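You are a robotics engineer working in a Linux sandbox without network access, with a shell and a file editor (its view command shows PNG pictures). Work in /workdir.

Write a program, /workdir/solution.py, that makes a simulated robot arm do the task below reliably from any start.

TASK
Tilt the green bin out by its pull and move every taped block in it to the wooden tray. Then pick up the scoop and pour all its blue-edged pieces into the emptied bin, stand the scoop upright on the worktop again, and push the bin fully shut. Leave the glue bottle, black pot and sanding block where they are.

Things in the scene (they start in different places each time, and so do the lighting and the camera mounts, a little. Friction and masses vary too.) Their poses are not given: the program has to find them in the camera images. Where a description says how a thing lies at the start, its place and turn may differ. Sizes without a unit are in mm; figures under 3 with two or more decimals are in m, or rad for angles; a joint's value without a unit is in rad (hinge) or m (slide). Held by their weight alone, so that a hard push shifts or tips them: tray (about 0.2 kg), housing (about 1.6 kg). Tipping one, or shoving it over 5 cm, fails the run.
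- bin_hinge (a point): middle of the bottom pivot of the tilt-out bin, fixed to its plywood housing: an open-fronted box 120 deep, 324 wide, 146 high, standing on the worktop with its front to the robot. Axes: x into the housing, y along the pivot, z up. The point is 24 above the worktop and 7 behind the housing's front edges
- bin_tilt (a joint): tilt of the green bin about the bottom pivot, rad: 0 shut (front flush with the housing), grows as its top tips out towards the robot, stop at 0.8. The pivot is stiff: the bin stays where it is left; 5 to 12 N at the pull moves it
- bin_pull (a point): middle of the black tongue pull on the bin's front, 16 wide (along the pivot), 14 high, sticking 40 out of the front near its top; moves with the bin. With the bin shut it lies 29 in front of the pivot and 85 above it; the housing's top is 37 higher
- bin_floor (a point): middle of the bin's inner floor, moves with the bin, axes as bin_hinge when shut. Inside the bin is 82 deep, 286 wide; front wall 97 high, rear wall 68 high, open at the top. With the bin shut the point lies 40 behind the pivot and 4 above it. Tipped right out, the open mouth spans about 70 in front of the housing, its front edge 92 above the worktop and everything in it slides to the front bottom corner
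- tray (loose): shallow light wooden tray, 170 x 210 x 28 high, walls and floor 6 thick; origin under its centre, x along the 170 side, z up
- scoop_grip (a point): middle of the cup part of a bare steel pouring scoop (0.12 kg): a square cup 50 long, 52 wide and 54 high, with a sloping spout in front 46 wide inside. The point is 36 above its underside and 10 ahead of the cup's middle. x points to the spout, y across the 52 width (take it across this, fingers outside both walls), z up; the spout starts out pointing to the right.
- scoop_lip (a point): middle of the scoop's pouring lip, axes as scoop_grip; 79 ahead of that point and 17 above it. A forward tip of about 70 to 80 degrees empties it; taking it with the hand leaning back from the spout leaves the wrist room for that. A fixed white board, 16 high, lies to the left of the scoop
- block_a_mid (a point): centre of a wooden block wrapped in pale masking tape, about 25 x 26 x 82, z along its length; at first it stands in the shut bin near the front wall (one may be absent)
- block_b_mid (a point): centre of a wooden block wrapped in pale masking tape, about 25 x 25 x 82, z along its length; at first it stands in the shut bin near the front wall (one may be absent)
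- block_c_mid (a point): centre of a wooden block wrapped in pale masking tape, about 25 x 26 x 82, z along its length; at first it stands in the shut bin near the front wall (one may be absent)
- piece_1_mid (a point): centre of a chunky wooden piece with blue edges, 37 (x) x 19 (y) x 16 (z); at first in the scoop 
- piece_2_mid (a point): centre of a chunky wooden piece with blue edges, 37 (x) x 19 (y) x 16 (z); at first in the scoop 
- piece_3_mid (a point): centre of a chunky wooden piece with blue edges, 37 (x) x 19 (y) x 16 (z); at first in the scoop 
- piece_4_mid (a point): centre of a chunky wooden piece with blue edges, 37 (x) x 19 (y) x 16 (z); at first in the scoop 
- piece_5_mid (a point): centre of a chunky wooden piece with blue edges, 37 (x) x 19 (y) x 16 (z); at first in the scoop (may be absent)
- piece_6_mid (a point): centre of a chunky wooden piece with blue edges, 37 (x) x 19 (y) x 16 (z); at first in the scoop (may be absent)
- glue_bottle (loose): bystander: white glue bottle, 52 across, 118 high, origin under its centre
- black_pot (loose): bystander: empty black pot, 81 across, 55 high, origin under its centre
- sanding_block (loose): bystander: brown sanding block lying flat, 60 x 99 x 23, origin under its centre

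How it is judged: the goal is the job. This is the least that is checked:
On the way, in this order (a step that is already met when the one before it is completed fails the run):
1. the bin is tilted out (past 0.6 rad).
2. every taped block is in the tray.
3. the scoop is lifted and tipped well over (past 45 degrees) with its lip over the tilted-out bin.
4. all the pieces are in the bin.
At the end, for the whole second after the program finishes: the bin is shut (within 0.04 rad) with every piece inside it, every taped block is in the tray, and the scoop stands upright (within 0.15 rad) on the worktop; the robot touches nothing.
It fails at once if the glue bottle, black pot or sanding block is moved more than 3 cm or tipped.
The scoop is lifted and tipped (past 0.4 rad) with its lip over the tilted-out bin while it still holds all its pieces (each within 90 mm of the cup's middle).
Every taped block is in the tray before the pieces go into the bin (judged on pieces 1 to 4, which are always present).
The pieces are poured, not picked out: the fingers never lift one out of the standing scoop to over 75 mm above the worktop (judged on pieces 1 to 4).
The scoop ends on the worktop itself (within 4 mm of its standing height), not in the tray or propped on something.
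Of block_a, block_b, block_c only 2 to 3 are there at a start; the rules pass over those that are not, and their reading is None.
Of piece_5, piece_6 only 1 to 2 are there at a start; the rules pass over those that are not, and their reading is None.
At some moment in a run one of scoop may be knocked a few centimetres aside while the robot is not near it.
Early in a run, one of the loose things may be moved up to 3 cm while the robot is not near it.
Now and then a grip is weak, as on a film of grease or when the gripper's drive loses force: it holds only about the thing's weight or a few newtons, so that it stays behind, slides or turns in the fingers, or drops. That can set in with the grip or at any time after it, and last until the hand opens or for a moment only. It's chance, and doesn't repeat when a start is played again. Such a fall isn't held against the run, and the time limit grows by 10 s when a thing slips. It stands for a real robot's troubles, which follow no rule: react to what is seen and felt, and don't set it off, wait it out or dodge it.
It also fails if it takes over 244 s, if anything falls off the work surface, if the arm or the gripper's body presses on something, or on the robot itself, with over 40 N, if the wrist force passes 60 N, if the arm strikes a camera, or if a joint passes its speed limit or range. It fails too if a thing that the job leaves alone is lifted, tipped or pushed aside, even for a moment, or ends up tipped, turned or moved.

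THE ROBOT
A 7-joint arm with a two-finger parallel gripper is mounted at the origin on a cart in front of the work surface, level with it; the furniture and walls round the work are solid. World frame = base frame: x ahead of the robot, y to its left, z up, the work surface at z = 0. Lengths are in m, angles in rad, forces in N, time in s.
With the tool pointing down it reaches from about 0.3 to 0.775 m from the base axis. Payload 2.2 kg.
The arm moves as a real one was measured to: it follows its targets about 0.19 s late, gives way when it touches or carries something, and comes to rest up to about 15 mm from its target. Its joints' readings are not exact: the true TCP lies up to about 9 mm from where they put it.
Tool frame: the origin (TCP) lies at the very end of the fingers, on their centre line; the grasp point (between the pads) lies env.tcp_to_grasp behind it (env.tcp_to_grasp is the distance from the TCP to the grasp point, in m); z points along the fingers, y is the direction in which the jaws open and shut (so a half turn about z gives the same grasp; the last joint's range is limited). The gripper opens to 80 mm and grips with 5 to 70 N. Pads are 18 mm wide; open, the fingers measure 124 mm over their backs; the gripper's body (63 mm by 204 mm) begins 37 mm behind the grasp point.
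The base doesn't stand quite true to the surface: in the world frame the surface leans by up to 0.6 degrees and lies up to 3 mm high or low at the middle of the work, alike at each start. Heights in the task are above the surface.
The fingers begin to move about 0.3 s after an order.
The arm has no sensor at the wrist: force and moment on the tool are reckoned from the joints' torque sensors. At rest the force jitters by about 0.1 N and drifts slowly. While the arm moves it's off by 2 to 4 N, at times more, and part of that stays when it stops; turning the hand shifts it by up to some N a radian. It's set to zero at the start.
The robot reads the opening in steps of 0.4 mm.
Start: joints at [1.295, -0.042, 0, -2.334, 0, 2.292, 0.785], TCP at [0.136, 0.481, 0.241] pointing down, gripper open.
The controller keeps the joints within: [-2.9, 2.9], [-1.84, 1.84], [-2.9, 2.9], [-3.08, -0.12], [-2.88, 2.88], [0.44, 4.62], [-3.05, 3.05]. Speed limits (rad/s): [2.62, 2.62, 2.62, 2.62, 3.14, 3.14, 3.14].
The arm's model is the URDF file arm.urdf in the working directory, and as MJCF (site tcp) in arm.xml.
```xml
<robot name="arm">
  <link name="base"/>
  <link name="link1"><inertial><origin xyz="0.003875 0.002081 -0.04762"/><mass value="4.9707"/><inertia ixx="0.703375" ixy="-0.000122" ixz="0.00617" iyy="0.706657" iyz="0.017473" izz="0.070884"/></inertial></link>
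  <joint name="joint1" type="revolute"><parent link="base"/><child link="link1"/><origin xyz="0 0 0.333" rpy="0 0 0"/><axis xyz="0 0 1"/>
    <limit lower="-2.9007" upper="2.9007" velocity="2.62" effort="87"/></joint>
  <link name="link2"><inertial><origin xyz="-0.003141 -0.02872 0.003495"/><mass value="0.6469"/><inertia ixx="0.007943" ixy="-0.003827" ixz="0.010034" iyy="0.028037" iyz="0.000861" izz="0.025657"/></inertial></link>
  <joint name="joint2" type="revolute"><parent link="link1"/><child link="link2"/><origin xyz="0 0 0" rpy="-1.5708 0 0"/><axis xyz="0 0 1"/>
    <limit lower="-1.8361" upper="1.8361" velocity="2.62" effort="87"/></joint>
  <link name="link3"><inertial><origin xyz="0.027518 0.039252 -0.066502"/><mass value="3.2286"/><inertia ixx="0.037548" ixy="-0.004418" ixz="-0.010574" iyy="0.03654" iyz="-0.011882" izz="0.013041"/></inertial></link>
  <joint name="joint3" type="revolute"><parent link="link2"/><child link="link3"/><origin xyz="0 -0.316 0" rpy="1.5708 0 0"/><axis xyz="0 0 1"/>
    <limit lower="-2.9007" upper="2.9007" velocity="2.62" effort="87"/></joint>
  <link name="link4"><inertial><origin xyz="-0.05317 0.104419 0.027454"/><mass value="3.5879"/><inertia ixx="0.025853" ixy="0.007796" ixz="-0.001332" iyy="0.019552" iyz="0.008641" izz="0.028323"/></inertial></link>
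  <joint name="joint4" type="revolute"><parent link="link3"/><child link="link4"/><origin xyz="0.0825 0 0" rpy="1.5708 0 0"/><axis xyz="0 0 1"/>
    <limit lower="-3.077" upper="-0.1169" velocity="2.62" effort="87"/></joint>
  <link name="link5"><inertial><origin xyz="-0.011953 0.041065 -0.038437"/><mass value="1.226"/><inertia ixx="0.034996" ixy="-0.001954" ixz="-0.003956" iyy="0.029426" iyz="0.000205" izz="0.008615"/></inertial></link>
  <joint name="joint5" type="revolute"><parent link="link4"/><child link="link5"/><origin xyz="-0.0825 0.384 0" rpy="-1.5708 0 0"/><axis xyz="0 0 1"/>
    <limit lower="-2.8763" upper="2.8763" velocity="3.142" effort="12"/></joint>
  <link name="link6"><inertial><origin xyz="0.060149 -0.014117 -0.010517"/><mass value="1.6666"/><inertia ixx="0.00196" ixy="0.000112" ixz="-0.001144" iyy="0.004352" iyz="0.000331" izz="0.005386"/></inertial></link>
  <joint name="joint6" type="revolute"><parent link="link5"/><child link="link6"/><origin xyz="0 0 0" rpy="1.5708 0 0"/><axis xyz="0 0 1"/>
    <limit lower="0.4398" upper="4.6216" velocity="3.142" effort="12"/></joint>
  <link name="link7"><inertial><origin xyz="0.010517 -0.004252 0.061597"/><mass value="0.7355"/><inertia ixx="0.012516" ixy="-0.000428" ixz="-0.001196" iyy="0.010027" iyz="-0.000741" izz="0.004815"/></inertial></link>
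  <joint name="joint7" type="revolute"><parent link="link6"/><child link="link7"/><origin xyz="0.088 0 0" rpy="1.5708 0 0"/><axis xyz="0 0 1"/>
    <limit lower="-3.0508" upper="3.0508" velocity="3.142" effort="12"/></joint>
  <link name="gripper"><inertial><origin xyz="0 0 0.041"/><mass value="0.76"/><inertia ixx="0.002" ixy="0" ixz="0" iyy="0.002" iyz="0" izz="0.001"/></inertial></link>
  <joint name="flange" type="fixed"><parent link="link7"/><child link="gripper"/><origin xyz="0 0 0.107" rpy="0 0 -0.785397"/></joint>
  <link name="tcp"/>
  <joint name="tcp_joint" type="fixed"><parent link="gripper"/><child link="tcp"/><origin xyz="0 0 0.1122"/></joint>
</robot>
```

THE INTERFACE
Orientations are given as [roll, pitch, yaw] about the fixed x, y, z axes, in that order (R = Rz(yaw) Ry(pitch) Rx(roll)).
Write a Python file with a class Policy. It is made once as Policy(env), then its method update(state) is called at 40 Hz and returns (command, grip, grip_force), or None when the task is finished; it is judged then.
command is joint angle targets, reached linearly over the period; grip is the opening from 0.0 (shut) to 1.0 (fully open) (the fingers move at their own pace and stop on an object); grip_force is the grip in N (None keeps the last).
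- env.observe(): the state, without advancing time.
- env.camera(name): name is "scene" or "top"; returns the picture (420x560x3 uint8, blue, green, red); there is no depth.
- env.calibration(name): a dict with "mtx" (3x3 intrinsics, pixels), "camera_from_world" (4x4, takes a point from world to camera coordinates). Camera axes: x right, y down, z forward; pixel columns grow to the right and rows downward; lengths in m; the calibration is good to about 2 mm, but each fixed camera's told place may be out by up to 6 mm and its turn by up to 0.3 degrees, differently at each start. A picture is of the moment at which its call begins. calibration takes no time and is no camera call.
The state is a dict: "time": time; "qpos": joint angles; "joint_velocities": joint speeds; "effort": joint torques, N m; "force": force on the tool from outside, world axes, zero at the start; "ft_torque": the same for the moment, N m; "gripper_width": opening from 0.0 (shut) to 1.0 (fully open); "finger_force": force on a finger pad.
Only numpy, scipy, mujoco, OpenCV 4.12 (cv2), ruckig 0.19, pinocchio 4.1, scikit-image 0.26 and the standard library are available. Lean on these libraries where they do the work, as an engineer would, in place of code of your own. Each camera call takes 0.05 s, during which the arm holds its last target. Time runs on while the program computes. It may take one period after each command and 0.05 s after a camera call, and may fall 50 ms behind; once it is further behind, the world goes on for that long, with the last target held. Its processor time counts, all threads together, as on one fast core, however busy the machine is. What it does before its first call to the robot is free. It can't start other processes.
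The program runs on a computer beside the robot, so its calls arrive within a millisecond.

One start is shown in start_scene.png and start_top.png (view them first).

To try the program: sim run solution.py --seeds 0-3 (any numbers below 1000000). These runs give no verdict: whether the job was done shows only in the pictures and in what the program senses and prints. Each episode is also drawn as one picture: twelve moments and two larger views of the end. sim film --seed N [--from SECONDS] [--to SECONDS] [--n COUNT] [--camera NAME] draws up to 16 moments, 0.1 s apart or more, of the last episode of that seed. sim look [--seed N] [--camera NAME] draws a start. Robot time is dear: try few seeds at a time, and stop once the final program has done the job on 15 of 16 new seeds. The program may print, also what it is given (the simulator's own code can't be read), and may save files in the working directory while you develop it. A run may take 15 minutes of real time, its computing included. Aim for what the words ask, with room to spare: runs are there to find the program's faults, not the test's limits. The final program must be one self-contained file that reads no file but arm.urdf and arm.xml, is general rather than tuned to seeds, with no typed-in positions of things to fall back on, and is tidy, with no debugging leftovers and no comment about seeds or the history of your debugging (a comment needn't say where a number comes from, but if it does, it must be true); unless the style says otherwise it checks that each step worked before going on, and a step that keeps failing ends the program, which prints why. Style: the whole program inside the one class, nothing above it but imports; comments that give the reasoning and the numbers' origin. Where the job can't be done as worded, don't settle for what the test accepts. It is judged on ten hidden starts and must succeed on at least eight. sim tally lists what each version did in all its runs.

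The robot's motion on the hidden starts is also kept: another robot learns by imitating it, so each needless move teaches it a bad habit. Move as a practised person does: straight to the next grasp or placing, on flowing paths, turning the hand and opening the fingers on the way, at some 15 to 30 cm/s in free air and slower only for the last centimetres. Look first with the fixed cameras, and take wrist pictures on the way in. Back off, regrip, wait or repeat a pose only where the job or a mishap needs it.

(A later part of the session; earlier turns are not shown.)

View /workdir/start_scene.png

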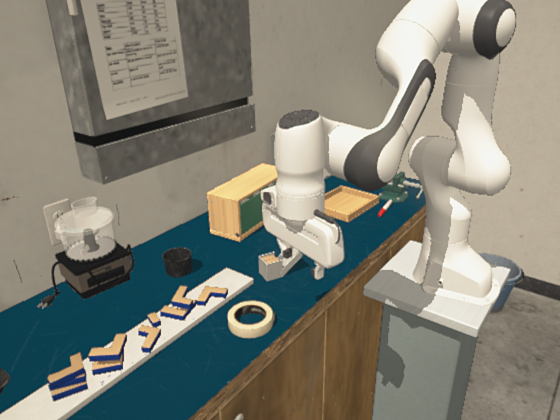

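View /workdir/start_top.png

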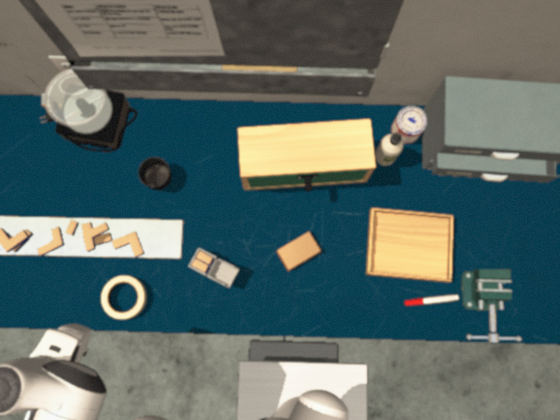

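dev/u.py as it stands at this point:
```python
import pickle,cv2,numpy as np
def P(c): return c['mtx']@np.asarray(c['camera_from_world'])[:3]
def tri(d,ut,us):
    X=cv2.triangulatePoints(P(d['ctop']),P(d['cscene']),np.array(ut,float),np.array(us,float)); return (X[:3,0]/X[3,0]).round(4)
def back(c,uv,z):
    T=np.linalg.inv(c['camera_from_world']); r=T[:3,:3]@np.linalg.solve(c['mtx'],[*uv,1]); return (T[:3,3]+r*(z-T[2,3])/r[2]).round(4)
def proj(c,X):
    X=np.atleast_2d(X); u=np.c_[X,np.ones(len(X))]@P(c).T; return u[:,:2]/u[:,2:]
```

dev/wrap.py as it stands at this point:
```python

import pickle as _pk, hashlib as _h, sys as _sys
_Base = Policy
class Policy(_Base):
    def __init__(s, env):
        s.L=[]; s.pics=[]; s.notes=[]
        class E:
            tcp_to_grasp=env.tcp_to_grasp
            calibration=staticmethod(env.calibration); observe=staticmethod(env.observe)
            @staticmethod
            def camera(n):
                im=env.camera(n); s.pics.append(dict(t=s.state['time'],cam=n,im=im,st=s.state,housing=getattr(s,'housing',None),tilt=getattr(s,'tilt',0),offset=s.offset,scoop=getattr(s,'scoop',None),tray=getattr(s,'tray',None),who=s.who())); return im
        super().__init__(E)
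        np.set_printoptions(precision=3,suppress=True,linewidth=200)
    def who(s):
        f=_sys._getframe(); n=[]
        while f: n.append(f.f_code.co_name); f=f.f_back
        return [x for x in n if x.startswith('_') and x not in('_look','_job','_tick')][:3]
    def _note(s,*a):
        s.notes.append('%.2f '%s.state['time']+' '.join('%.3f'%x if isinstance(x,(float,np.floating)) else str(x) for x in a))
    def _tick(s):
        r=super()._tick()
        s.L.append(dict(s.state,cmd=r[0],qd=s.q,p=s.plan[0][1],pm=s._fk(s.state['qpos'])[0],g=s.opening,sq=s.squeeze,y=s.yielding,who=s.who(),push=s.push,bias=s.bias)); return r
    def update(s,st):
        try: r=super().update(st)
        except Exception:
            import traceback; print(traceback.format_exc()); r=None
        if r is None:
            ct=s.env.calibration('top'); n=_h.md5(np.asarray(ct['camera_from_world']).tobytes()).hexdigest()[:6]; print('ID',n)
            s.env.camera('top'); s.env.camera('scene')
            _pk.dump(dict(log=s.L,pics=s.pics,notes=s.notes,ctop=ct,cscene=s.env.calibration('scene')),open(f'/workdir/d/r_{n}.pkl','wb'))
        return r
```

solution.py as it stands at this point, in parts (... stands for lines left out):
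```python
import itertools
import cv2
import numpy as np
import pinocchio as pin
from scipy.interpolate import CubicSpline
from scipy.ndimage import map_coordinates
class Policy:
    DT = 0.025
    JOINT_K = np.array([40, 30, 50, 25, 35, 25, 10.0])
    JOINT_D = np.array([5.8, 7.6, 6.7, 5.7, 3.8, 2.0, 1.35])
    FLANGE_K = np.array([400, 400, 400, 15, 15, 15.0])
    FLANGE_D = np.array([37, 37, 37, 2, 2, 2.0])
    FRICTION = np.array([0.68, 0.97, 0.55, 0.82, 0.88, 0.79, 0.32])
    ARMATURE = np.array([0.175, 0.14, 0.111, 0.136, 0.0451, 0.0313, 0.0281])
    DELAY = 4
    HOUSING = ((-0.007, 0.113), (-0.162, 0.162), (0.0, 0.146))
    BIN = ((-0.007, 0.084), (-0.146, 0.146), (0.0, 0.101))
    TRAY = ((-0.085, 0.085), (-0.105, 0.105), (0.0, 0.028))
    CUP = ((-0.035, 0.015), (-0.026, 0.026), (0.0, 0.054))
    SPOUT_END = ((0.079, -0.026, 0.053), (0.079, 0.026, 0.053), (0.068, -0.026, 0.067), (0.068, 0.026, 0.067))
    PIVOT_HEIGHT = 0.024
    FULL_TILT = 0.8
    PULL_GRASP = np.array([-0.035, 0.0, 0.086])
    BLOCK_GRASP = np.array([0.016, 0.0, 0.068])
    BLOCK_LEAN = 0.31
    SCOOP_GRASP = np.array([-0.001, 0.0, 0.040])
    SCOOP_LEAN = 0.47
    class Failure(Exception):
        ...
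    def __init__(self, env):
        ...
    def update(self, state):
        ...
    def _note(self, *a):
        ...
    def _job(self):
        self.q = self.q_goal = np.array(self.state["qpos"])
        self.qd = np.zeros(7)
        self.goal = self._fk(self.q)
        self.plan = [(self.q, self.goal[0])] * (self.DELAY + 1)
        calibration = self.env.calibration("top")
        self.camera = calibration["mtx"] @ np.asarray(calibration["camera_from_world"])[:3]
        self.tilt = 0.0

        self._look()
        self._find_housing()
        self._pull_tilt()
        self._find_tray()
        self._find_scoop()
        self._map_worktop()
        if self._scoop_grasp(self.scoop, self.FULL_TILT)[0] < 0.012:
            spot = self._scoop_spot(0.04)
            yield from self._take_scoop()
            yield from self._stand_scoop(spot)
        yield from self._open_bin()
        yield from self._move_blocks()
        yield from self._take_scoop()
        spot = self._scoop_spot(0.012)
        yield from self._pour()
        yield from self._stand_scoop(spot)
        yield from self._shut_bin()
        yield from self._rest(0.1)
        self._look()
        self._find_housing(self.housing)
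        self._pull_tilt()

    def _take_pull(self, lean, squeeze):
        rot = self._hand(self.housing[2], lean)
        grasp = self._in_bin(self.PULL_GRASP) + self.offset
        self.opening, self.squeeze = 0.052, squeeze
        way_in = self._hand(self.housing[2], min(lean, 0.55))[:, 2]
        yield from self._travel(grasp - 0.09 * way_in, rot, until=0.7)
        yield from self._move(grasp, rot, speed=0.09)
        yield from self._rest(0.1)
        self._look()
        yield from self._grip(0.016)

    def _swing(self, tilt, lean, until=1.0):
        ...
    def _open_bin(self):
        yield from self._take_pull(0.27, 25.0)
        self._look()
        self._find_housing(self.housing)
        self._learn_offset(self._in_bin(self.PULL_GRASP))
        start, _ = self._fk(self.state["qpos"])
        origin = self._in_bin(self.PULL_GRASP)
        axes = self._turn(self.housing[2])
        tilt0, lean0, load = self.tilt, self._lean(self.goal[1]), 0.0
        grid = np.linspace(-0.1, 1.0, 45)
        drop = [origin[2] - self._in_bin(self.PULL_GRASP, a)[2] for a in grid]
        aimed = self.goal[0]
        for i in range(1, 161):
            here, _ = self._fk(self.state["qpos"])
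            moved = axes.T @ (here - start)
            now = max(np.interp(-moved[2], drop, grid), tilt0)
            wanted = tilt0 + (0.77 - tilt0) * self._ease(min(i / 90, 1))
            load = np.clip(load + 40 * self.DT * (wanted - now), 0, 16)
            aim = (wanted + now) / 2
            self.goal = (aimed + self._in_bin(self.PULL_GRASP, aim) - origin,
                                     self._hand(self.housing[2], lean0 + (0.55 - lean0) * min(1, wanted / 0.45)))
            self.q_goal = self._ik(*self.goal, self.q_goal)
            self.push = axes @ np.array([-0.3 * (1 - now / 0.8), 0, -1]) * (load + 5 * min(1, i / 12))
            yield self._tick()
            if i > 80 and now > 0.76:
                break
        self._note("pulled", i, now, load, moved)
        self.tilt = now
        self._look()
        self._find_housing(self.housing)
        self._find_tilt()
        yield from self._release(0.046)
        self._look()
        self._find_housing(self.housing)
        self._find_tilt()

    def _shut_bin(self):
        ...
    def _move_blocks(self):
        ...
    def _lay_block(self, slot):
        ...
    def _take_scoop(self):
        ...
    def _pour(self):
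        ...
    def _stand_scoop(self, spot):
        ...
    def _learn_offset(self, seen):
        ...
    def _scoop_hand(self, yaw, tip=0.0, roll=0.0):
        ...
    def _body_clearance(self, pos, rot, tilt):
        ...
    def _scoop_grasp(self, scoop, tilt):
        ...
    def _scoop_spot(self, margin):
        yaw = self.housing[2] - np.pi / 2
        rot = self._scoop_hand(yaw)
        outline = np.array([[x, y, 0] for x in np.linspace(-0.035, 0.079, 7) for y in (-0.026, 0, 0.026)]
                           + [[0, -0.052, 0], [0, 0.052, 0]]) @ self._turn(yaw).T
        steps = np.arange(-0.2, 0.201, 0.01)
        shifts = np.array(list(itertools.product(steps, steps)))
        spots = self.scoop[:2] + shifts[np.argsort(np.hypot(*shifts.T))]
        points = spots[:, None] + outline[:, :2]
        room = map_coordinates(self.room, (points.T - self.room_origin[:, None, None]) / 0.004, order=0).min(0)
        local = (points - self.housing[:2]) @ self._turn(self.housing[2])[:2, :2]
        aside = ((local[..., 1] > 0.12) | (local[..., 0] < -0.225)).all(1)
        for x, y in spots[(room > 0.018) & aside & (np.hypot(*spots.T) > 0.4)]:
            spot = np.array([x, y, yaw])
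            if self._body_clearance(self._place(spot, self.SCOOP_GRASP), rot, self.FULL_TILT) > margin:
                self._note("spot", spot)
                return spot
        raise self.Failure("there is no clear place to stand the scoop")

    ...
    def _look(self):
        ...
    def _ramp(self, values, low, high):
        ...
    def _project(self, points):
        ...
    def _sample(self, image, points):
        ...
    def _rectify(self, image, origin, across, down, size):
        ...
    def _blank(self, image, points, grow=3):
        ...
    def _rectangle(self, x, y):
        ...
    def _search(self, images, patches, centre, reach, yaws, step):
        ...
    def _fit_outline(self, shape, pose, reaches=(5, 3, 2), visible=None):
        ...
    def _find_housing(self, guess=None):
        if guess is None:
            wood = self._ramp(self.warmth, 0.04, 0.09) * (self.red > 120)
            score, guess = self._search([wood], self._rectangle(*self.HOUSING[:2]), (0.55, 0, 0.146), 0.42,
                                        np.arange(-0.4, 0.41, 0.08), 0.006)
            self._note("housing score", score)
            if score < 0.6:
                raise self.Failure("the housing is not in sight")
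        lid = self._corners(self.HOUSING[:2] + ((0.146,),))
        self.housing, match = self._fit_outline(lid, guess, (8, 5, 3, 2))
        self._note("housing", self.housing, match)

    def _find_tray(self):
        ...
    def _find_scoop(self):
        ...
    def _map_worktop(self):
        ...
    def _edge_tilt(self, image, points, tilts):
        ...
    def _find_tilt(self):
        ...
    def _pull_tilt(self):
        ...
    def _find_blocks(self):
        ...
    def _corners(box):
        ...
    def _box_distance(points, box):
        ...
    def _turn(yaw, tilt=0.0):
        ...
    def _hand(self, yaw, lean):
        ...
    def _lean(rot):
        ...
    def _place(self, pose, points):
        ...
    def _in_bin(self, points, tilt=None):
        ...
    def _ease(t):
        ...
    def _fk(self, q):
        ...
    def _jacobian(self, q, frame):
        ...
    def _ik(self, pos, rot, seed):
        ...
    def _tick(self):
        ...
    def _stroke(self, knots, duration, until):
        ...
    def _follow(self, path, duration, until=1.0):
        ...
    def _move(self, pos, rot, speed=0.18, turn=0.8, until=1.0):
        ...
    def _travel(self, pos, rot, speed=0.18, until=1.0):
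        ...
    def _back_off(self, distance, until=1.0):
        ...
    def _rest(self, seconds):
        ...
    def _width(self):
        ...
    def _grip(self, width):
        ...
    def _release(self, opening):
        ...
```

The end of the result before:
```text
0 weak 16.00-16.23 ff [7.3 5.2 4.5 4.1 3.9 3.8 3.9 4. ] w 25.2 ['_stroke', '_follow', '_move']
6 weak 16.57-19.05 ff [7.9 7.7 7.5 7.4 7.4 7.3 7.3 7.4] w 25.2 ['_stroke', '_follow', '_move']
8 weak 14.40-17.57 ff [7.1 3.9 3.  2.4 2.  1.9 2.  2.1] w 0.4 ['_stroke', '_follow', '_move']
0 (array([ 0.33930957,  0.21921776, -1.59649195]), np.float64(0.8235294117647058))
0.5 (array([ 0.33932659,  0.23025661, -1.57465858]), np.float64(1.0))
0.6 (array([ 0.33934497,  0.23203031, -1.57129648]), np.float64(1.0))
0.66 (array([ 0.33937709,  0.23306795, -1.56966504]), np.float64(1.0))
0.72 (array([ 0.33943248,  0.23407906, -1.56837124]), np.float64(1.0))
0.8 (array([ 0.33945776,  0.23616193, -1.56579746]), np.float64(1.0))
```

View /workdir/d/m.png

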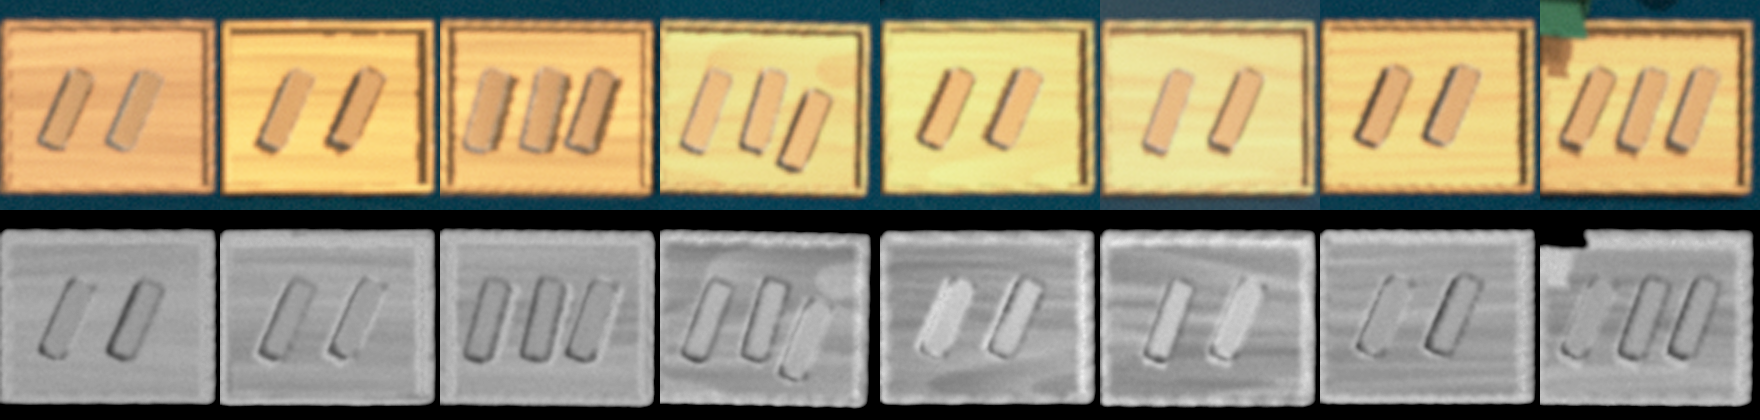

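```bash
cd /workdir; cp solution.py dev/v1_solution.py; cat > solution.py <<'E'
import collections
import itertools

import cv2
import numpy as np
import pinocchio as pin
from scipy.interpolate import CubicSpline
from scipy.ndimage import map_coordinates


class Policy:
    """Empty the tilt-out bin into the tray, pour the scoop into the bin, and shut the bin.

    Everything is located in the top camera by fitting the known shapes to the picture. A thing's pose is
    (x, y, yaw) as that camera sees it; `offset` turns such a place into one for the arm. After each step the
    next one is chosen from what was last seen and felt, so a slip or a knock only changes that choice.
    The steps are generators that yield one command per control period. Units are m, rad, N and s.
    """

    DT = 0.025

    # The arm behaves like joint springs plus springs at the flange, with dry friction and about 0.1 s of dead
    # time. This model matches a recording of free-air moves; feeding it forward gives millimetre tracking.
    JOINT_K = np.array([40, 30, 50, 25, 35, 25, 10.0])
    JOINT_D = np.array([5.8, 7.6, 6.7, 5.7, 3.8, 2.0, 1.35])
    FLANGE_K = np.array([400, 400, 400, 15, 15, 15.0])
    FLANGE_D = np.array([37, 37, 37, 2, 2, 2.0])
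    FRICTION = np.array([0.68, 0.97, 0.55, 0.82, 0.88, 0.79, 0.32])
    DEAD_TICKS = 4
    ARMATURE = np.array([0.175, 0.14, 0.111, 0.136, 0.0451, 0.0313, 0.0281])  # from arm.xml

    # Boxes as (x, y, z) ranges, from the task's dimensions. The housing's origin is on the worktop under the
    # pivot, the bin's is the pivot, the scoop's is under scoop_grip and the hand's is the grasp point.
    HOUSING = ((-0.007, 0.113), (-0.162, 0.162), (0.0, 0.146))
    BIN = ((-0.007, 0.084), (-0.146, 0.146), (0.0, 0.101))
    TRAY = ((-0.085, 0.085), (-0.105, 0.105), (0.0, 0.028))
    SANDING_BLOCK = ((-0.03, 0.03), (-0.0495, 0.0495), (0.0, 0.023))
    BLOCK = ((-0.041, 0.041), (-0.0125, 0.0125), (0.0, 0.025))
    PIECE = ((-0.0185, 0.0185), (-0.0095, 0.0095), (0.0, 0.016))
    CUP = ((-0.035, 0.015), (-0.026, 0.026), (0.0, 0.054))
    HAND_BODY = ((-0.0315, 0.0315), (-0.102, 0.102), (-0.1, -0.037))
    PIVOT_HEIGHT = 0.024
    FULL_TILT = 0.8
    TRAY_FLOOR = 0.006
    # The lip, and the tops of the spout's side rails as estimated from pictures.
    SPOUT_END = ((0.079, -0.026, 0.053), (0.079, 0.026, 0.053), (0.068, -0.026, 0.067), (0.068, 0.026, 0.067))
    # The spout rises about 50 mm over 64 mm, and a knocked scoop can come to rest tipped forward on that slope.
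    SPOUT_SLOPE = 0.66

    # Grasp points in each thing's own frame. "Lean" is the hand's tilt from vertical, wrist towards the robot
    # (for the scoop: away from the spout).
    PULL_GRASP = np.array([-0.036, 0.0, 0.086])  # outer half of the tongue, for leverage and room
    BLOCK_GRASP = np.array([0.0185, 0.0, 0.068])  # near the top end, fingertips clear of the front wall
    BLOCK_LEAN = 0.31  # fits the hand's body between the bin's rim and the housing's top
    SCOOP_GRASP = np.array([-0.001, 0.0, 0.04])  # about over the centre of mass, so that it hangs level
    SCOOP_LEAN = 0.47  # leaves the hand's body 9 mm from the cup's back edge

    TRIES = 4

    class Mishap(Exception):
        """A step went wrong in a way that another try may mend."""

    class Failure(Exception):
        """The job cannot go on."""

    def __init__(self, env):
        self.env = env
        self.model = pin.buildModelFromUrdf("arm.urdf")
        self.model.armature = self.ARMATURE
        self.data = self.model.createData()
        self.tcp = self.model.getFrameId("tcp")
        self.flange = self.model.getFrameId("gripper")
        x, y, z = self.HAND_BODY
        self.body_points = self._corners((np.linspace(*x, 3), np.linspace(*y, 18), np.linspace(*z, 3)))

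        self.strokes = []  # overlapping joint-space moves still under way
        self.pace = 1.0  # rate of the strokes' clock, run down to brake
        self.qd = np.zeros(7)
        self.bias = np.zeros(7)  # integrated torque error
        self.push = np.zeros(3)  # force to exert on what is held
        self.yielding = False  # in contact: no position feedback, so that the arm stays soft
        self.opening, self.squeeze = 0.08, 25.0
        self.held, self.held_width = None, 0.0
        self.guarding = True
        self.needs_firm_grip = False

        self.offset = np.zeros(3)
        self.hand_seen = False
        self.housing = self.tray = self.scoop = self.sanding_block = None
        self.tilt = 0.0
        self.scoop_tip = 0.0
        self.loaded = True  # the scoop has pieces in it
        self.poured = False
        self.block_count = 0
        self.blocks = []  # places along the pivot of the blocks in the bin
        self.laid = []  # places along the tray's y of the blocks in the tray
        self.stray = None  # (shape, pose) of a block or piece lying on the worktop
        self.inspected = False
        self.job = self._job()

    def update(self, state):
        self.state = state
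        try:
            return next(self.job, None)
        except self.Failure as why:
            print(f"Stopped: {why}.")
            return None

    # ------------------------------------------------------------------ the job

    def _job(self):
        self.q = self.q_goal = np.array(self.state["qpos"])
        self.home = self.goal = self._fk(self.q)
        self.plan = collections.deque([self.q] * (self.DEAD_TICKS + 1), self.DEAD_TICKS + 1)
        self._first_look()
        tries = collections.Counter()
        while step := self._next_step():
            name = step.__name__.strip("_").replace("_", " ")
            tries[name] += 1
            if tries[name] > self.TRIES + {"move block": 3, "fetch stray": 8, "stand scoop": 2}.get(name, 0):
                raise self.Failure(f"the step '{name}' keeps failing")
            try:
                yield from step()
            except self.Mishap as why:
                print(f"{self.state['time']:.1f} s, {name}: {why}.")
                yield from self._recover()
        print("Done: blocks in the tray, pieces in the shut bin, scoop upright.")

    def _next_step(self):
        if self.held == "scoop":
            return self._stand_scoop
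        is_open = self.tilt > 0.68
        if self.stray:
            if self._stray_grasp(self.tilt)[0] < 0 and is_open:
                return self._tuck_bin
            into_bin = self.stray[0] is self.PIECE and self.poured
            return self._open_bin if into_bin and self.tilt < 0.25 else self._fetch_stray
        if self.loaded:
            if is_open and self.blocks:
                return self._move_block
            if is_open and len(self.laid) < self.block_count:
                raise self.Failure("a block is neither in the bin nor in the tray, nor in sight on the worktop")
            # The hand's long body reaches over the open bin when it takes a scoop that stands close to it.
            # Such a scoop is moved aside first. Once the bin is open, a slighter margin has to do.
            if self._scoop_grasp(self.FULL_TILT)[0] < (-0.003 if is_open else 0.008):
                return self._tuck_bin if is_open else self._shift_scoop
            return self._pour if is_open else self._open_bin
        if self.tilt > 0.03:
            return self._shut_bin
        if self.scoop_tip:
            return self._shift_scoop
        return None if self.inspected else self._inspect

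    def _recover(self):
        """Come to rest, get the hand out of the way, and find out where things are now."""
        dropped = self.held
        self.guarding = self.needs_firm_grip = False
        yield from self._brake()
        self.guarding = True
        if self.held == "scoop" and self._width() > self.held_width - 0.008:
            return
        self.held, self.push = None, np.zeros(3)
        self.opening = max(self.opening, min(self._width() + 0.02, 0.08), 0.046)
        yield from self._wait_for_fingers()
        pos, rot = self.goal
        way_out = np.array([0, 0, 0.5]) - rot[:, 2]
        pos = pos + way_out * max(0.175 - pos[2], 0) / way_out[2]
        yield from self._move(pos, rot, speed=0.12, until=0.5)
        # 125 mm in front of the pivot the hand hides neither the bin nor its pull.
        x, y, _ = self._local(self.housing, pos)
        if x > -0.125 and abs(y) < 0.2:
            yield from self._move(self._place(self.housing, [-0.125, y, pos[2]]), rot)
        yield from self._rest(0.1)
        scoop = self.scoop
        found = self._survey()
        block_missing = self.tilt > 0.68 and len(self.blocks) + len(self.laid) < self.block_count
        scoop_fell = dropped == "scoop" and not (found and self.scoop is scoop)
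        if block_missing or scoop_fell or dropped == "piece" or self.stray:
            yield from self._look_everywhere()

    def _look_everywhere(self):
        """Go back to the start pose, from where the camera sees the whole worktop."""
        if self.goal[0][2] < 0.17:
            yield from self._move(self.goal[0] * [1, 1, 0] + [0, 0, 0.18], self.goal[1], speed=0.13, until=0.5)
        yield from self._travel(*self.home)
        yield from self._rest(0.1)
        if not self._survey(anywhere=True):
            raise self.Failure("the scoop is not standing anywhere on the worktop")
        if len(self.blocks) + len(self.laid) < self.block_count:
            self.laid = max(self.laid, self._blocks_in_tray(), key=len)
        self._find_stray()

    def _inspect(self):
        """Draw back far enough for the camera to see the pull and the scoop, and check both."""
        yield from self._travel(self._place(self.housing, [-0.125, -0.09, 0.175]), self._hand(self.housing[2], 0.2))
        yield from self._rest(0.1)
        if not self._survey():
            yield from self._look_everywhere()
        self.inspected = True

    # ------------------------------------------------------------------ the bin

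    def _take_pull(self, lean, squeeze):
        rot = self._hand(self.housing[2], lean)
        grasp = self._in_bin(self.PULL_GRASP)
        self.opening, self.squeeze = 0.052, squeeze
        way_in = self._hand(self.housing[2], min(lean, 0.55))[:, 2]
        yield from self._travel(grasp + self.offset - 0.09 * way_in, rot, until=0.7)
        yield from self._move(grasp + self.offset, rot, speed=0.09, until=0.8)
        if not self.hand_seen:
            self._find_hand()
            yield from self._move(grasp + self.offset, rot, until=0.25)
        yield from self._grip("pull", 0.016)

    def _open_bin(self):
        """Tilt the bin out by pressing its pull down.

        The housing slides at about 6 N, which is less than a level pull needs. So the force points mostly down,
        which also pins the housing, and it grows until the bin follows. The pull turns between the pads, which
        keeps the hand upright enough to pass over the things in front of the bin.
        """
        tilt0, lean0 = self.tilt, min(0.27 + 0.6 * self.tilt, 0.55)
        yield from self._take_pull(lean0, 25.0)
        self._look()
        self._find_housing()
        origin = self._in_bin(self.PULL_GRASP)
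        self._learn_offset(origin)
        aimed, height = self.goal[0], self._here()[0][2]
        tilts = np.linspace(tilt0, 1.0, 40)
        drops = [origin[2] - self._in_bin(self.PULL_GRASP, tilt)[2] for tilt in tilts]
        load = 0.0
        for t in np.arange(self.DT, 4.0, self.DT):
            tilt = np.interp(height - self._here()[0][2], drops, tilts)
            wanted = tilt0 + (0.78 - tilt0) * self._ease(min(t / 2.2, 1))
            if tilt > 0.77 and t > 1.8:
                break
            load = np.clip(load + 40 * self.DT * (wanted - tilt), 0, 14)
            self.push = self._turn(self.housing[2]) @ [-0.3 * (1 - tilt / 0.8), 0, -1] * (load + min(16 * t, 5))
            self.goal = (aimed + self._in_bin(self.PULL_GRASP, (wanted + tilt) / 2) - origin,
                         self._hand(self.housing[2], lean0 + (0.55 - lean0) * self._ease(min(t / 1.5, 1))))
            self.q_goal = self._ik(*self.goal, self.q_goal)
            yield self._tick()
        yield from self._let_go(0.046)
        if self.tilt < 0.68:
            raise self.Mishap("the bin has not come out far enough")
        if not self.block_count:
            if not 2 <= len(self.blocks) <= 3:
                raise self.Mishap(f"{len(self.blocks)} blocks are in sight in the bin")
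            self.block_count = len(self.blocks)
        yield from self._back_off(0.05)

    def _swing_in(self, tilt, lean):
        """Push the bin in, to `tilt`, by its pull.

        A force alone would slide or tip the housing before the pivot gives. With a hard grip and the hand
        turning as far as the bin does, the wrist supplies the moment instead.
        """
        tilt0 = self.tilt
        yield from self._follow(lambda s: (self._in_bin(self.PULL_GRASP, tilt0 + s * (tilt - tilt0)) + self.offset,
                                           self._hand(self.housing[2], lean + s * (0.1 - lean))),
                                0.8 + 1.4 * (tilt0 - tilt))
        yield from self._rest(0.1)
        yield from self._let_go(0.046)
        self.tilt, self.blocks = max(tilt, 0.0), []
        yield from self._move(self.goal[0] + self._turn(self.housing[2]) @ [-0.06, 0, 0.05], self.goal[1],
                              speed=0.1, until=0.4)

    def _tuck_bin(self):
        """Push the bin half in, to give the hand room in front of it."""
        yield from self._take_pull(0.55, 70.0)
        yield from self._swing_in(0.35, 0.55)

    def _shut_bin(self):
        lean = max(self.tilt + 0.1, 0.2)
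        self.inspected = False
        yield from self._take_pull(lean, 70.0)
        # This is the first clear view into the scoop since the pour.
        self._look()
        self._find_scoop()
        if self.loaded:
            raise self.Mishap("some pieces are still in the scoop")
        # Aiming a little past shut seats the bin against its stop.
        yield from self._swing_in(-0.08, lean)

    # --------------------------------------------------------------- the blocks

    def _move_block(self):
        rot = self._hand(self.housing[2], self.BLOCK_LEAN)
        grasp = self._in_bin(self.BLOCK_GRASP + [0, min(self.blocks), 0]) + self.offset
        # Steep enough to clear the rim, flat enough for the block's foot to pass the housing's top.
        way_out = -self._hand(self.housing[2], 0.5)[:, 2]
        # A light grip is ample for a block, and lets it turn between the pads when it is laid down.
        self.opening, self.squeeze = 0.046, 12.0
        yield from self._travel(grasp + 0.08 * way_out, rot, until=0.68)
        yield from self._move(grasp, rot, speed=0.09, until=0.75)
        yield from self._grip("block", 0.025)
        self._look()
        self._find_tray()
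        self.yielding = False
        yield from self._move(grasp + 0.125 * way_out, rot, speed=0.12, until=0.5)

        # The block hangs at the bin's slope. Its foot is set on the tray's floor and the hand swings about
        # that edge until the block lies flat, so it is never dropped.
        centre, yaw = self._tray_slot()
        rot = self._hand(yaw, self.BLOCK_LEAN)
        foot = centre + self.offset + self._turn(yaw) @ [self.BLOCK[0][1], 0, 0]
        from_foot = self.BLOCK_GRASP - [-0.001, 0, 0.004]  # the foot's edge was in the bin's inner corner

        def laying(s):
            return foot + self._turn(yaw, self.tilt + s * (np.pi / 2 - self.tilt)) @ from_foot, rot

        yield from self._travel(laying(0)[0] + [0, 0, 0.085], rot, until=0.62)
        yield from self._move(*laying(0), speed=0.1, until=0.65)
        self.yielding = True
        yield from self._follow(laying, 0.9, until=0.8)
        yield from self._leave_in_tray(centre)

    def _leave_in_tray(self, centre):
        self.laid.append(self._local(self.tray, centre)[1])
        yield from self._let_go(0.046)
        yield from self._move(self.goal[0] + [0, 0, 0.125], self.goal[1], speed=0.13, until=0.4)

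    def _tray_slot(self):
        """Where to lay the next block (its underside's middle), and at what yaw."""
        # Blocks lie side by side, 52 mm apart: room for a finger between them and beside the tray's walls.
        reach = 0.052 if self.block_count > 2 else 0.028
        ys = np.linspace(-reach, reach, 27)
        gaps = np.min([np.abs(ys - y) for y in self.laid + [1.0]], axis=0)
        y = ys[np.argmax(np.minimum(gaps, 0.051))]
        options = []
        for x, skew in itertools.product((0, 0.02, -0.02), (0, 0.2, -0.2)):
            centre, yaw = self._place(self.tray, [x, y, self.TRAY_FLOOR]), self.tray[2] + skew
            rot = self._hand(yaw, self.BLOCK_LEAN)
            # The hand comes in 10 mm beyond the block's middle and 57 mm up, and ends 23 mm short and 20 mm up.
            poses = centre + np.array([[0.01, 0, 0.057], [-0.023, 0, 0.02]]) @ self._turn(yaw).T
            to_bin = min(self._body_clearance(pos, rot, self.tilt) for pos in poses)
            to_rest = self._room(self.room_round_tray, self.body_points @ rot.T + poses[1]).min()
            options.append((min(to_bin, 0.012) + 0.3 * min(to_rest, 0.01), centre, yaw))
        return max(options, key=lambda option: option[0])[1:]

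    # ---------------------------------------------------------------- the scoop

    def _scoop_hand(self, yaw, tip=0.0, roll=0.0):
        """The hand's orientation for a scoop at this yaw and forward tip; the half turn suits joint 7's range."""
        lean = self._hand(0, self.SCOOP_LEAN - tip) @ np.diag([-1.0, -1.0, 1.0])
        return self._turn(yaw) @ pin.rpy.rotate("x", roll) @ lean

    def _scoop_grasp(self, tilt):
        """(clearance, position, orientation) of the squarest grasp that keeps the hand's body off the bin."""
        pos = self._place(self.scoop, self._tipped(self.SCOOP_GRASP, self.scoop_tip))
        options = []
        for skew, roll in ((0, 0), (0.15, 0), (-0.15, 0), (0.15, 0.12), (-0.15, 0.12), (0.3, 0.15), (-0.3, 0.15)):
            rot = self._scoop_hand(self.scoop[2] + skew, self.scoop_tip, roll)
            options.append((self._body_clearance(pos, rot, tilt), pos, rot))
            if options[-1][0] > 0.008:
                break
        return max(options, key=lambda option: option[0])

    def _scoop_spot(self):
        """The nearest bare place for the scoop that is out of the way of all work at the bin."""
        yaw = self.housing[2] - np.pi / 2
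        footprint = self._corners((np.linspace(-0.035, 0.079, 7), self.CUP[1], [0]))
        footprint = np.vstack([footprint, [[0, -0.052, 0], [0, 0.052, 0]]]) @ self._turn(yaw).T  # and the fingers
        steps = np.arange(-0.22, 0.221, 0.01)
        shifts = self._corners((steps, steps, [0]))
        spots = shifts[np.argsort(np.linalg.norm(shifts, axis=1))] + [*self.scoop[:2], 0]
        points = spots[:, None] + footprint
        bare = self._room(self.room, points).min(1) > 0.016
        # While the bin is pushed shut the wrist hangs low, up to about 120 mm left of the pull.
        aside = self._local(self.housing, points)[..., 1].min(1) > 0.13
        for spot in spots[bare & aside & (np.linalg.norm(spots, axis=1) > 0.4)]:
            if self._body_clearance(spot + self.SCOOP_GRASP, self._scoop_hand(yaw), self.FULL_TILT) > 0.03:
                return np.array([*spot[:2], yaw])
        raise self.Failure("there is no clear place to stand the scoop")

    def _take_scoop(self):
        """Grip the scoop across its cup; returns its yaw in the hand."""
        self.opening, self.squeeze = 0.08, 40.0
        _, grasp, rot = self._scoop_grasp(self.tilt)
        yield from self._travel(grasp + self.offset - 0.11 * rot[:, 2], rot, until=0.8)
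        # It may have been knocked since it was last seen.
        self._look()
        self._find_scoop()
        clearance, seen, rot = self._scoop_grasp(self.tilt)
        if clearance < -0.003:
            raise self.Mishap("the scoop stands too close to the bin")
        if np.linalg.norm(seen - grasp) > 0.006:
            yield from self._move(seen + self.offset - 0.08 * rot[:, 2], rot, speed=0.1, until=0.6)
        yield from self._move(seen + self.offset, rot, speed=0.1, until=0.8)
        yield from self._grip("scoop", 0.052)

        # The jaws have centred the scoop, so the spout shows where the hand really is along their line.
        yaw = np.arctan2(-rot[0, 1], rot[1, 1])
        self.spot = np.array([*self.scoop[:2], yaw])
        if abs(rot[2, 1]) < 0.05:
            self._look()
            pose, match = self._fit_outline(self._scoop_shape(self.scoop_tip), self.spot, (7, 4, 2),
                                            lambda points: points[:, 0] > 0.035)
            if match > 0.85:
                self._learn_offset(self._place(pose, self.SCOOP_GRASP))
        self.yielding = False
        return yaw

    def _shift_scoop(self):
        """Lift the scoop a little, to stand it upright out of the way."""
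        self.inspected = False
        yaw = yield from self._take_scoop()
        if self.loaded:
            self.spot = self._scoop_spot()
        yield from self._move(self.goal[0] + [0, 0, 0.042], self._scoop_hand(yaw), speed=0.07, until=0.55)

    def _pour(self):
        yaw = yield from self._take_scoop()
        # With a weak grip the scoop would turn or fall and spill, so it is then set down and gripped anew.
        self.needs_firm_grip = True
        level = self._scoop_hand(yaw)
        yield from self._move(self.goal[0] - 0.135 * level[:, 2], level, speed=0.11, until=0.55)
        # The scoop pours along the bin, midway between rim and housing. At this height the hand's body clears
        # the housing's top, and the lip of the fully tipped scoop is just above the rim.
        yaw = self.housing[2] - np.pi / 2
        over = self._place(self.housing, [-0.04, 0.06, 0.18]) + self.offset
        yield from self._travel(over, self._scoop_hand(yaw), speed=0.14, until=0.75)
        yield from self._move(over, self._scoop_hand(yaw, 0.7), turn=0.7, until=0.55)
        self.poured = True
        # The pieces slide over this range; turning slowly lets them trickle out.
        yield from self._move(over, self._scoop_hand(yaw, 1.42), turn=0.42)
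        yield from self._rest(0.2)
        self.needs_firm_grip = self.loaded = False
        self.spot = self._scoop_spot()

    def _stand_scoop(self):
        pos, rot = self.goal
        if pos[2] > 0.16:
            yield from self._move(pos, self._scoop_hand(np.arctan2(-rot[0, 1], rot[1, 1])), turn=0.9, until=0.55)
        rot = self._scoop_hand(self.spot[2])
        stand = self._place(self.spot, self.SCOOP_GRASP) + self.offset
        if pos[2] > 0.16:
            yield from self._travel(stand - 0.125 * rot[:, 2], rot, speed=0.16, until=0.55)
        elif np.linalg.norm((stand - pos)[:2]) > 0.06:
            yield from self._move(stand + [0, 0, 0.042], rot, speed=0.13, until=0.6)
        # The aim is a little below the worktop, so that the scoop is down before the fingers open.
        yield from self._move(stand - [0, 0, 0.004], rot, speed=0.08, until=0.65)
        self.yielding = True
        yield from self._rest(0)
        self.scoop, self.scoop_tip = self.spot, 0.0
        yield from self._let_go(0.08)
        if self.poured and self.tilt > 0.68:
            self.loaded = self.loaded or not self._pieces_in_bin()
            self._find_stray()
        yield from self._back_off(0.115)

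    # ------------------------------------------------------ things that fell out

    def _stray_grasp(self, tilt):
        """(clearance, position, orientation) for the stray; jaws that close askew turn it square."""
        shape, pose = self.stray
        bearing = np.arctan2(pose[1], pose[0])
        yaw = bearing + (pose[2] - bearing + np.pi / 2) % np.pi - np.pi / 2
        pos = np.array([pose[0], pose[1], 0.014])
        skews = (0, 0.4, -0.4, 0.7, -0.7) if shape is self.BLOCK else (0, 0.3, -0.3)
        options = []
        for skew, lean in itertools.product(skews, (0.15, 0.5, -0.3)):
            rot = self._hand(yaw + skew, lean)
            body = self.body_points @ rot.T + pos
            to_scoop = self._box_distance(self._local(self.scoop, body), ((-0.035, 0.09), self.CUP[1], (0, 0.07)))
            options.append((min(self._body_clearance(pos, rot, tilt), to_scoop, 0.008), pos, rot))
        return max(options, key=lambda option: option[0])

    def _fetch_stray(self):
        """Take a fallen block to the tray; a fallen piece to the scoop or, after the pour, to the bin."""
        shape = self.stray[0]
        width = 2 * shape[1][1]
        clearance, grasp, rot = self._stray_grasp(self.tilt)
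        if clearance < -0.008:
            raise self.Failure("something has fallen where the hand cannot reach it")
        grasp = grasp + self.offset
        self.opening, self.squeeze = (0.066 if shape is self.BLOCK else 0.042), 20.0
        yield from self._travel(grasp - 0.15 * rot[:, 2], rot, until=0.7)
        yield from self._move(grasp, rot, speed=0.1, until=0.85)
        yield from self._grip("block" if shape is self.BLOCK else "piece", width)
        self.stray, self.yielding = None, False
        yield from self._move(grasp - 0.15 * rot[:, 2], rot, speed=0.13, until=0.6)
        if shape is self.BLOCK:
            centre, yaw = self._tray_slot()
            target, rot = centre + [0, 0, 0.014], self._hand(yaw, np.arcsin(rot[2, 0]))
        elif self.poured:
            target, rot = self._in_bin([0.025, 0, 0.085]), self._hand(self.housing[2], self.BLOCK_LEAN)
        else:
            target = self._place(self.scoop, self._tipped([0.01, 0, 0.075], self.scoop_tip))
            rot = self._scoop_hand(self.scoop[2], self.SCOOP_LEAN)
        above = target + self.offset - rot[:, 2] * (0.165 - target[2])
        yield from self._travel(above, rot, until=0.65)
        yield from self._move(target + self.offset, rot, speed=0.1, until=0.7)
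        self.yielding = True
        yield from self._rest(0)
        if shape is self.BLOCK:
            yield from self._leave_in_tray(centre)
        else:
            yield from self._let_go(width + 0.016)
            yield from self._move(above, rot, speed=0.13, until=0.5)
        if shape is self.PIECE or len(self.blocks) + len(self.laid) < self.block_count:
            yield from self._look_everywhere()

    # -------------------------------------------------------------------- vision

    def _first_look(self):
        calibration = self.env.calibration("top")
        self.focal = calibration["mtx"][0][0]
        self.camera = calibration["mtx"] @ np.asarray(calibration["camera_from_world"])[:3]
        self._look()
        self.bare_at_start = cv2.erode(self.bare, np.ones((3, 3)))
        self._find_housing()
        self.shut_reading = self._pull_reading()
        self._find_tray()
        self._find_scoop(anywhere=True)
        if self.tray is None or self.scoop is None:
            raise self.Failure("the tray or the scoop is not in sight")
        self._find_sanding_block()
        self._map_worktop()

    def _survey(self, anywhere=False):
        """Take a picture and update everything that shows in it; returns whether the scoop was seen."""
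        self._look()
        self._find_housing()
        self._find_tilt()
        self._find_tray()
        found = self._find_scoop(anywhere)
        if self.tilt > 0.68 and not self.poured:
            self._find_blocks()
        if found and self.held is None:
            self._map_worktop()
        return found

    def _look(self):
        """Take a picture and sort it by colour. The ratios hold in shadow, where brightness would not."""
        self.q_seen = np.array(self.env.observe()["qpos"])
        picture = cv2.GaussianBlur(self.env.camera("top"), (3, 3), 0.6).astype(np.float32)
        self.blue, self.green, self.red = cv2.split(picture)
        # Read from sample pictures: the blue worktop is below -0.15, steel and tape near 0, wood above 0.1.
        self.warmth = (self.red - self.blue) / (self.red + self.blue + 10)
        self.wood = self._ramp(self.warmth, 0.1, 0.16) * (self.red > 60)
        self.navy = cv2.blur(self.blue - 1.6 * self.green - 6, (2, 2)) > 0
        self.bare = ((self.warmth < -0.1) & (self.blue > self.green) & ~self.navy).astype(np.uint8)

        # What the arm may hide: generous tubes along its links, and the hand.
        pos, rot = self._fk(self.q_seen)
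        chain = [self.data.oMi[joint].translation.copy() for joint in (2, 3, 4, 5, 7)] + [pos - 0.14 * rot[:, 2]]
        self.hidden = self._silhouette(self._corners(self.HAND_BODY[:2] + ((-0.1, 0.009),)) @ rot.T + pos)
        for a, b, radius in zip(chain, chain[1:], (0.09, 0.1, 0.105, 0.085, 0.06)):
            depth = min(self.camera[2] @ [*a, 1], self.camera[2] @ [*b, 1])
            ends = np.round(self._project(np.array([a, b]))).astype(int)
            cv2.line(self.hidden, tuple(ends[0]), tuple(ends[1]), 1, int(2 * radius * self.focal / depth))

    def _find_housing(self):
        guess = self.housing
        if guess is None:
            # Its top is so bright that the red channel saturates, which makes it look less warm than other wood.
            top = self._ramp(self.warmth, 0.04, 0.09) * (self.red > 120)
            score, guess = self._search([top], self._patches(self.HOUSING), (0.55, 0, self.HOUSING[2][1]), 0.42,
                                        np.arange(-0.4, 0.41, 0.08), 0.006)
            if score < 0.6:
                raise self.Failure("the housing is not in sight")
        pose, match = self._fit_outline(self._corners(self.HOUSING)[1::2], guess, (8, 5, 3, 2))
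        if match > 0.6 or self.housing is None:
            self.housing = pose

    def _find_tray(self):
        if self.tray is None:
            centre, reach, yaws = (0.5, -0.15), 0.35, np.arange(-0.6, 0.61, 0.1)
        else:
            centre, reach, yaws = self.tray[:2], 0.2, self.tray[2] + np.arange(-0.2, 0.21, 0.1)
        wood = self._ramp(self.warmth, 0.06, 0.12) * (self.red > 60) * (1 - self._housing_silhouette())
        score, guess = self._search([wood], self._patches(self.TRAY), (*centre, self.TRAY[2][1]), reach, yaws, 0.006)
        pose, match = self._fit_outline(self._corners(self.TRAY), guess)
        if score > 0.65 and match > 0.6:
            self.tray = pose

    def _find_sanding_block(self):
        """It is wooden too, and must never be taken for something that fell."""
        others = (self._housing_silhouette() | self._silhouette(self._place(self.tray, self._corners(self.TRAY)))
                  | self._silhouette(self._place(self.scoop, self._scoop_shape(self.scoop_tip))))
        centre, reach = ((0.45, 0), 0.25) if self.sanding_block is None else (self.sanding_block[:2], 0.12)
        score, guess = self._search([self.wood * (1 - others)], self._patches(self.SANDING_BLOCK),
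                                    (*centre, self.SANDING_BLOCK[2][1]), reach, np.arange(0, np.pi, 0.2), 0.005)
        if score > 0.6:
            self.sanding_block, _ = self._fit_outline(self._corners(self.SANDING_BLOCK), guess)

    def _find_scoop(self, anywhere=False):
        """Update the scoop's pose, whether it stands upright and whether it has pieces in it."""
        solid = self._ramp(self.warmth, -0.2, -0.08) * self._ramp(self.red, 40, 70)
        # Steel all over the spout; while the scoop is loaded, wood in the cup tells back from front.
        patches = self._patches(((-0.035, 0.079), self.CUP[1])) + [
            (1, 0.5 * self.loaded, (-0.03, 0.006), (-0.018, 0.018)), (2, 1, (0.025, 0.075), (-0.02, 0.02))]
        yaw = -np.pi / 2 if self.scoop is None else self.scoop[2]
        centre, reach, turn = ((0.45, 0.15), 0.32, 1.35) if anywhere else (self.scoop[:2], 0.17, 0.9)
        score, guess = self._search([solid, self.wood, solid * (1 - self.wood)], patches, (*centre, 0.05), reach,
                                    yaw + np.arange(-turn, turn + 0.01, 0.15), 0.004)
        # Tipped onto its spout it looks about 12 mm longer from above.
        fits = [self._fit_outline(self._scoop_shape(tip), guess, (6, 4, 2), image=solid * 100)
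                for tip in (0, self.SPOUT_SLOPE)]
        tipped = fits[1][1] > fits[0][1] + 0.05
        pose, match = fits[int(tipped)]
        tip = self.SPOUT_SLOPE * tipped
        outline = self._silhouette(self._place(pose, self._scoop_shape(tip)), 1).astype(bool)
        in_full_view = match > 0.85 or self.hidden[outline].mean() < 0.05
        if score < 1.6 or match < 0.55:
            return False
        change = np.inf if self.scoop is None else np.linalg.norm((pose - self.scoop) * [1, 1, 0.08])
        if in_full_view:
            pieces = (self.wood[outline] > 0.5) | self.navy[outline]
            # The scoop covers some 1100 pixels, and one piece at least 50 of them.
            self.loaded = not self.poured or pieces.sum() > 30
            if change > 0.004 or tip != self.scoop_tip:
                self.scoop, self.scoop_tip = pose, tip
        elif change > 0.012:
            self.scoop = fits[int(self.scoop_tip > 0)][0]
        return in_full_view

    def _find_hand(self):
        """Measure the offset between camera and arm, which can exceed 10 mm, on the hand's own outline."""
        self._look()
        pos, rot = self._fk(self.q_seen)
        # The left end of the hand's body shows clear of the wrist; in the pictures it is 40 mm thick.
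        shape = self._corners(((-0.02, 0.02), (-0.101, 0.101), (-0.075, -0.042))) @ rot.T
        pose, match = self._fit_outline(shape + [0, 0, pos[2]], [*(pos - self.offset)[:2], 0], (7, 4, 2),
                                        lambda points: (points - [0, 0, pos[2]]) @ rot[:, 1] < -0.072)
        offset = np.array([*(pos[:2] - pose[:2]), 0])
        if match > 0.55 and np.linalg.norm(offset) < 0.022:
            self.offset = offset
        self.hand_seen = True

    def _learn_offset(self, seen):
        """Refine the offset along the jaws' line, from where the camera sees the thing centred between them."""
        pos, rot = self._fk(self.q_seen)
        jaws = rot[:, 1] * [1, 1, 0]
        self.offset = self.offset + jaws * (jaws @ (pos - seen - self.offset))

    def _edge_tilt(self, image, points, tilts):
        """The tilt at which these points of the bin lie on the image's steepest fall."""
        profile = np.median(self._sample(image, np.array([self._in_bin(points, tilt) for tilt in tilts])), axis=1)
        fall = profile[:-6] - profile[6:]
        peak = np.clip(fall - 0.6 * fall.max(), 0, None)
        return float(peak @ tilts[3:-3] / (peak.sum() + 1e-9))

    def _pull_reading(self):
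        tip = self._corners(([-0.049], np.linspace(-0.004, 0.004, 5), [0.078]))
        return self._edge_tilt(np.minimum(self.red - self.blue, 0), tip, np.arange(-0.15, 0.45, 0.01))

    def _find_tilt(self):
        """Read the tilt from the rim's ends; near shut, from the pull's tip compared with the first picture."""
        ys = np.linspace(0.108, 0.138, 12)
        rim = self._corners(([-0.005], np.r_[-ys, ys], [0.099]))
        in_view = self._sample(self.hidden, self._in_bin(rim)) == 0
        greenness = np.clip(self.green - np.maximum(self.blue, self.red), -15, 15)
        self.tilt = self._edge_tilt(greenness, rim[in_view] if in_view.sum() > 5 else rim, np.arange(0.05, 1.0, 0.01))
        if self.tilt < 0.36:
            self.tilt = self._pull_reading() - self.shut_reading
        self.tilt = min(self.tilt, self.FULL_TILT)

    def _find_blocks(self):
        """The blocks lean on the front wall, and their taped ends are pale against the green."""
        ys = np.arange(-0.141, 0.1411, 0.001)
        ends = self._corners((np.linspace(0.008, 0.02, 4), ys, [0.086])).reshape(4, -1, 3)
        profile = self._sample(self.red, self._in_bin(ends)).mean(0)
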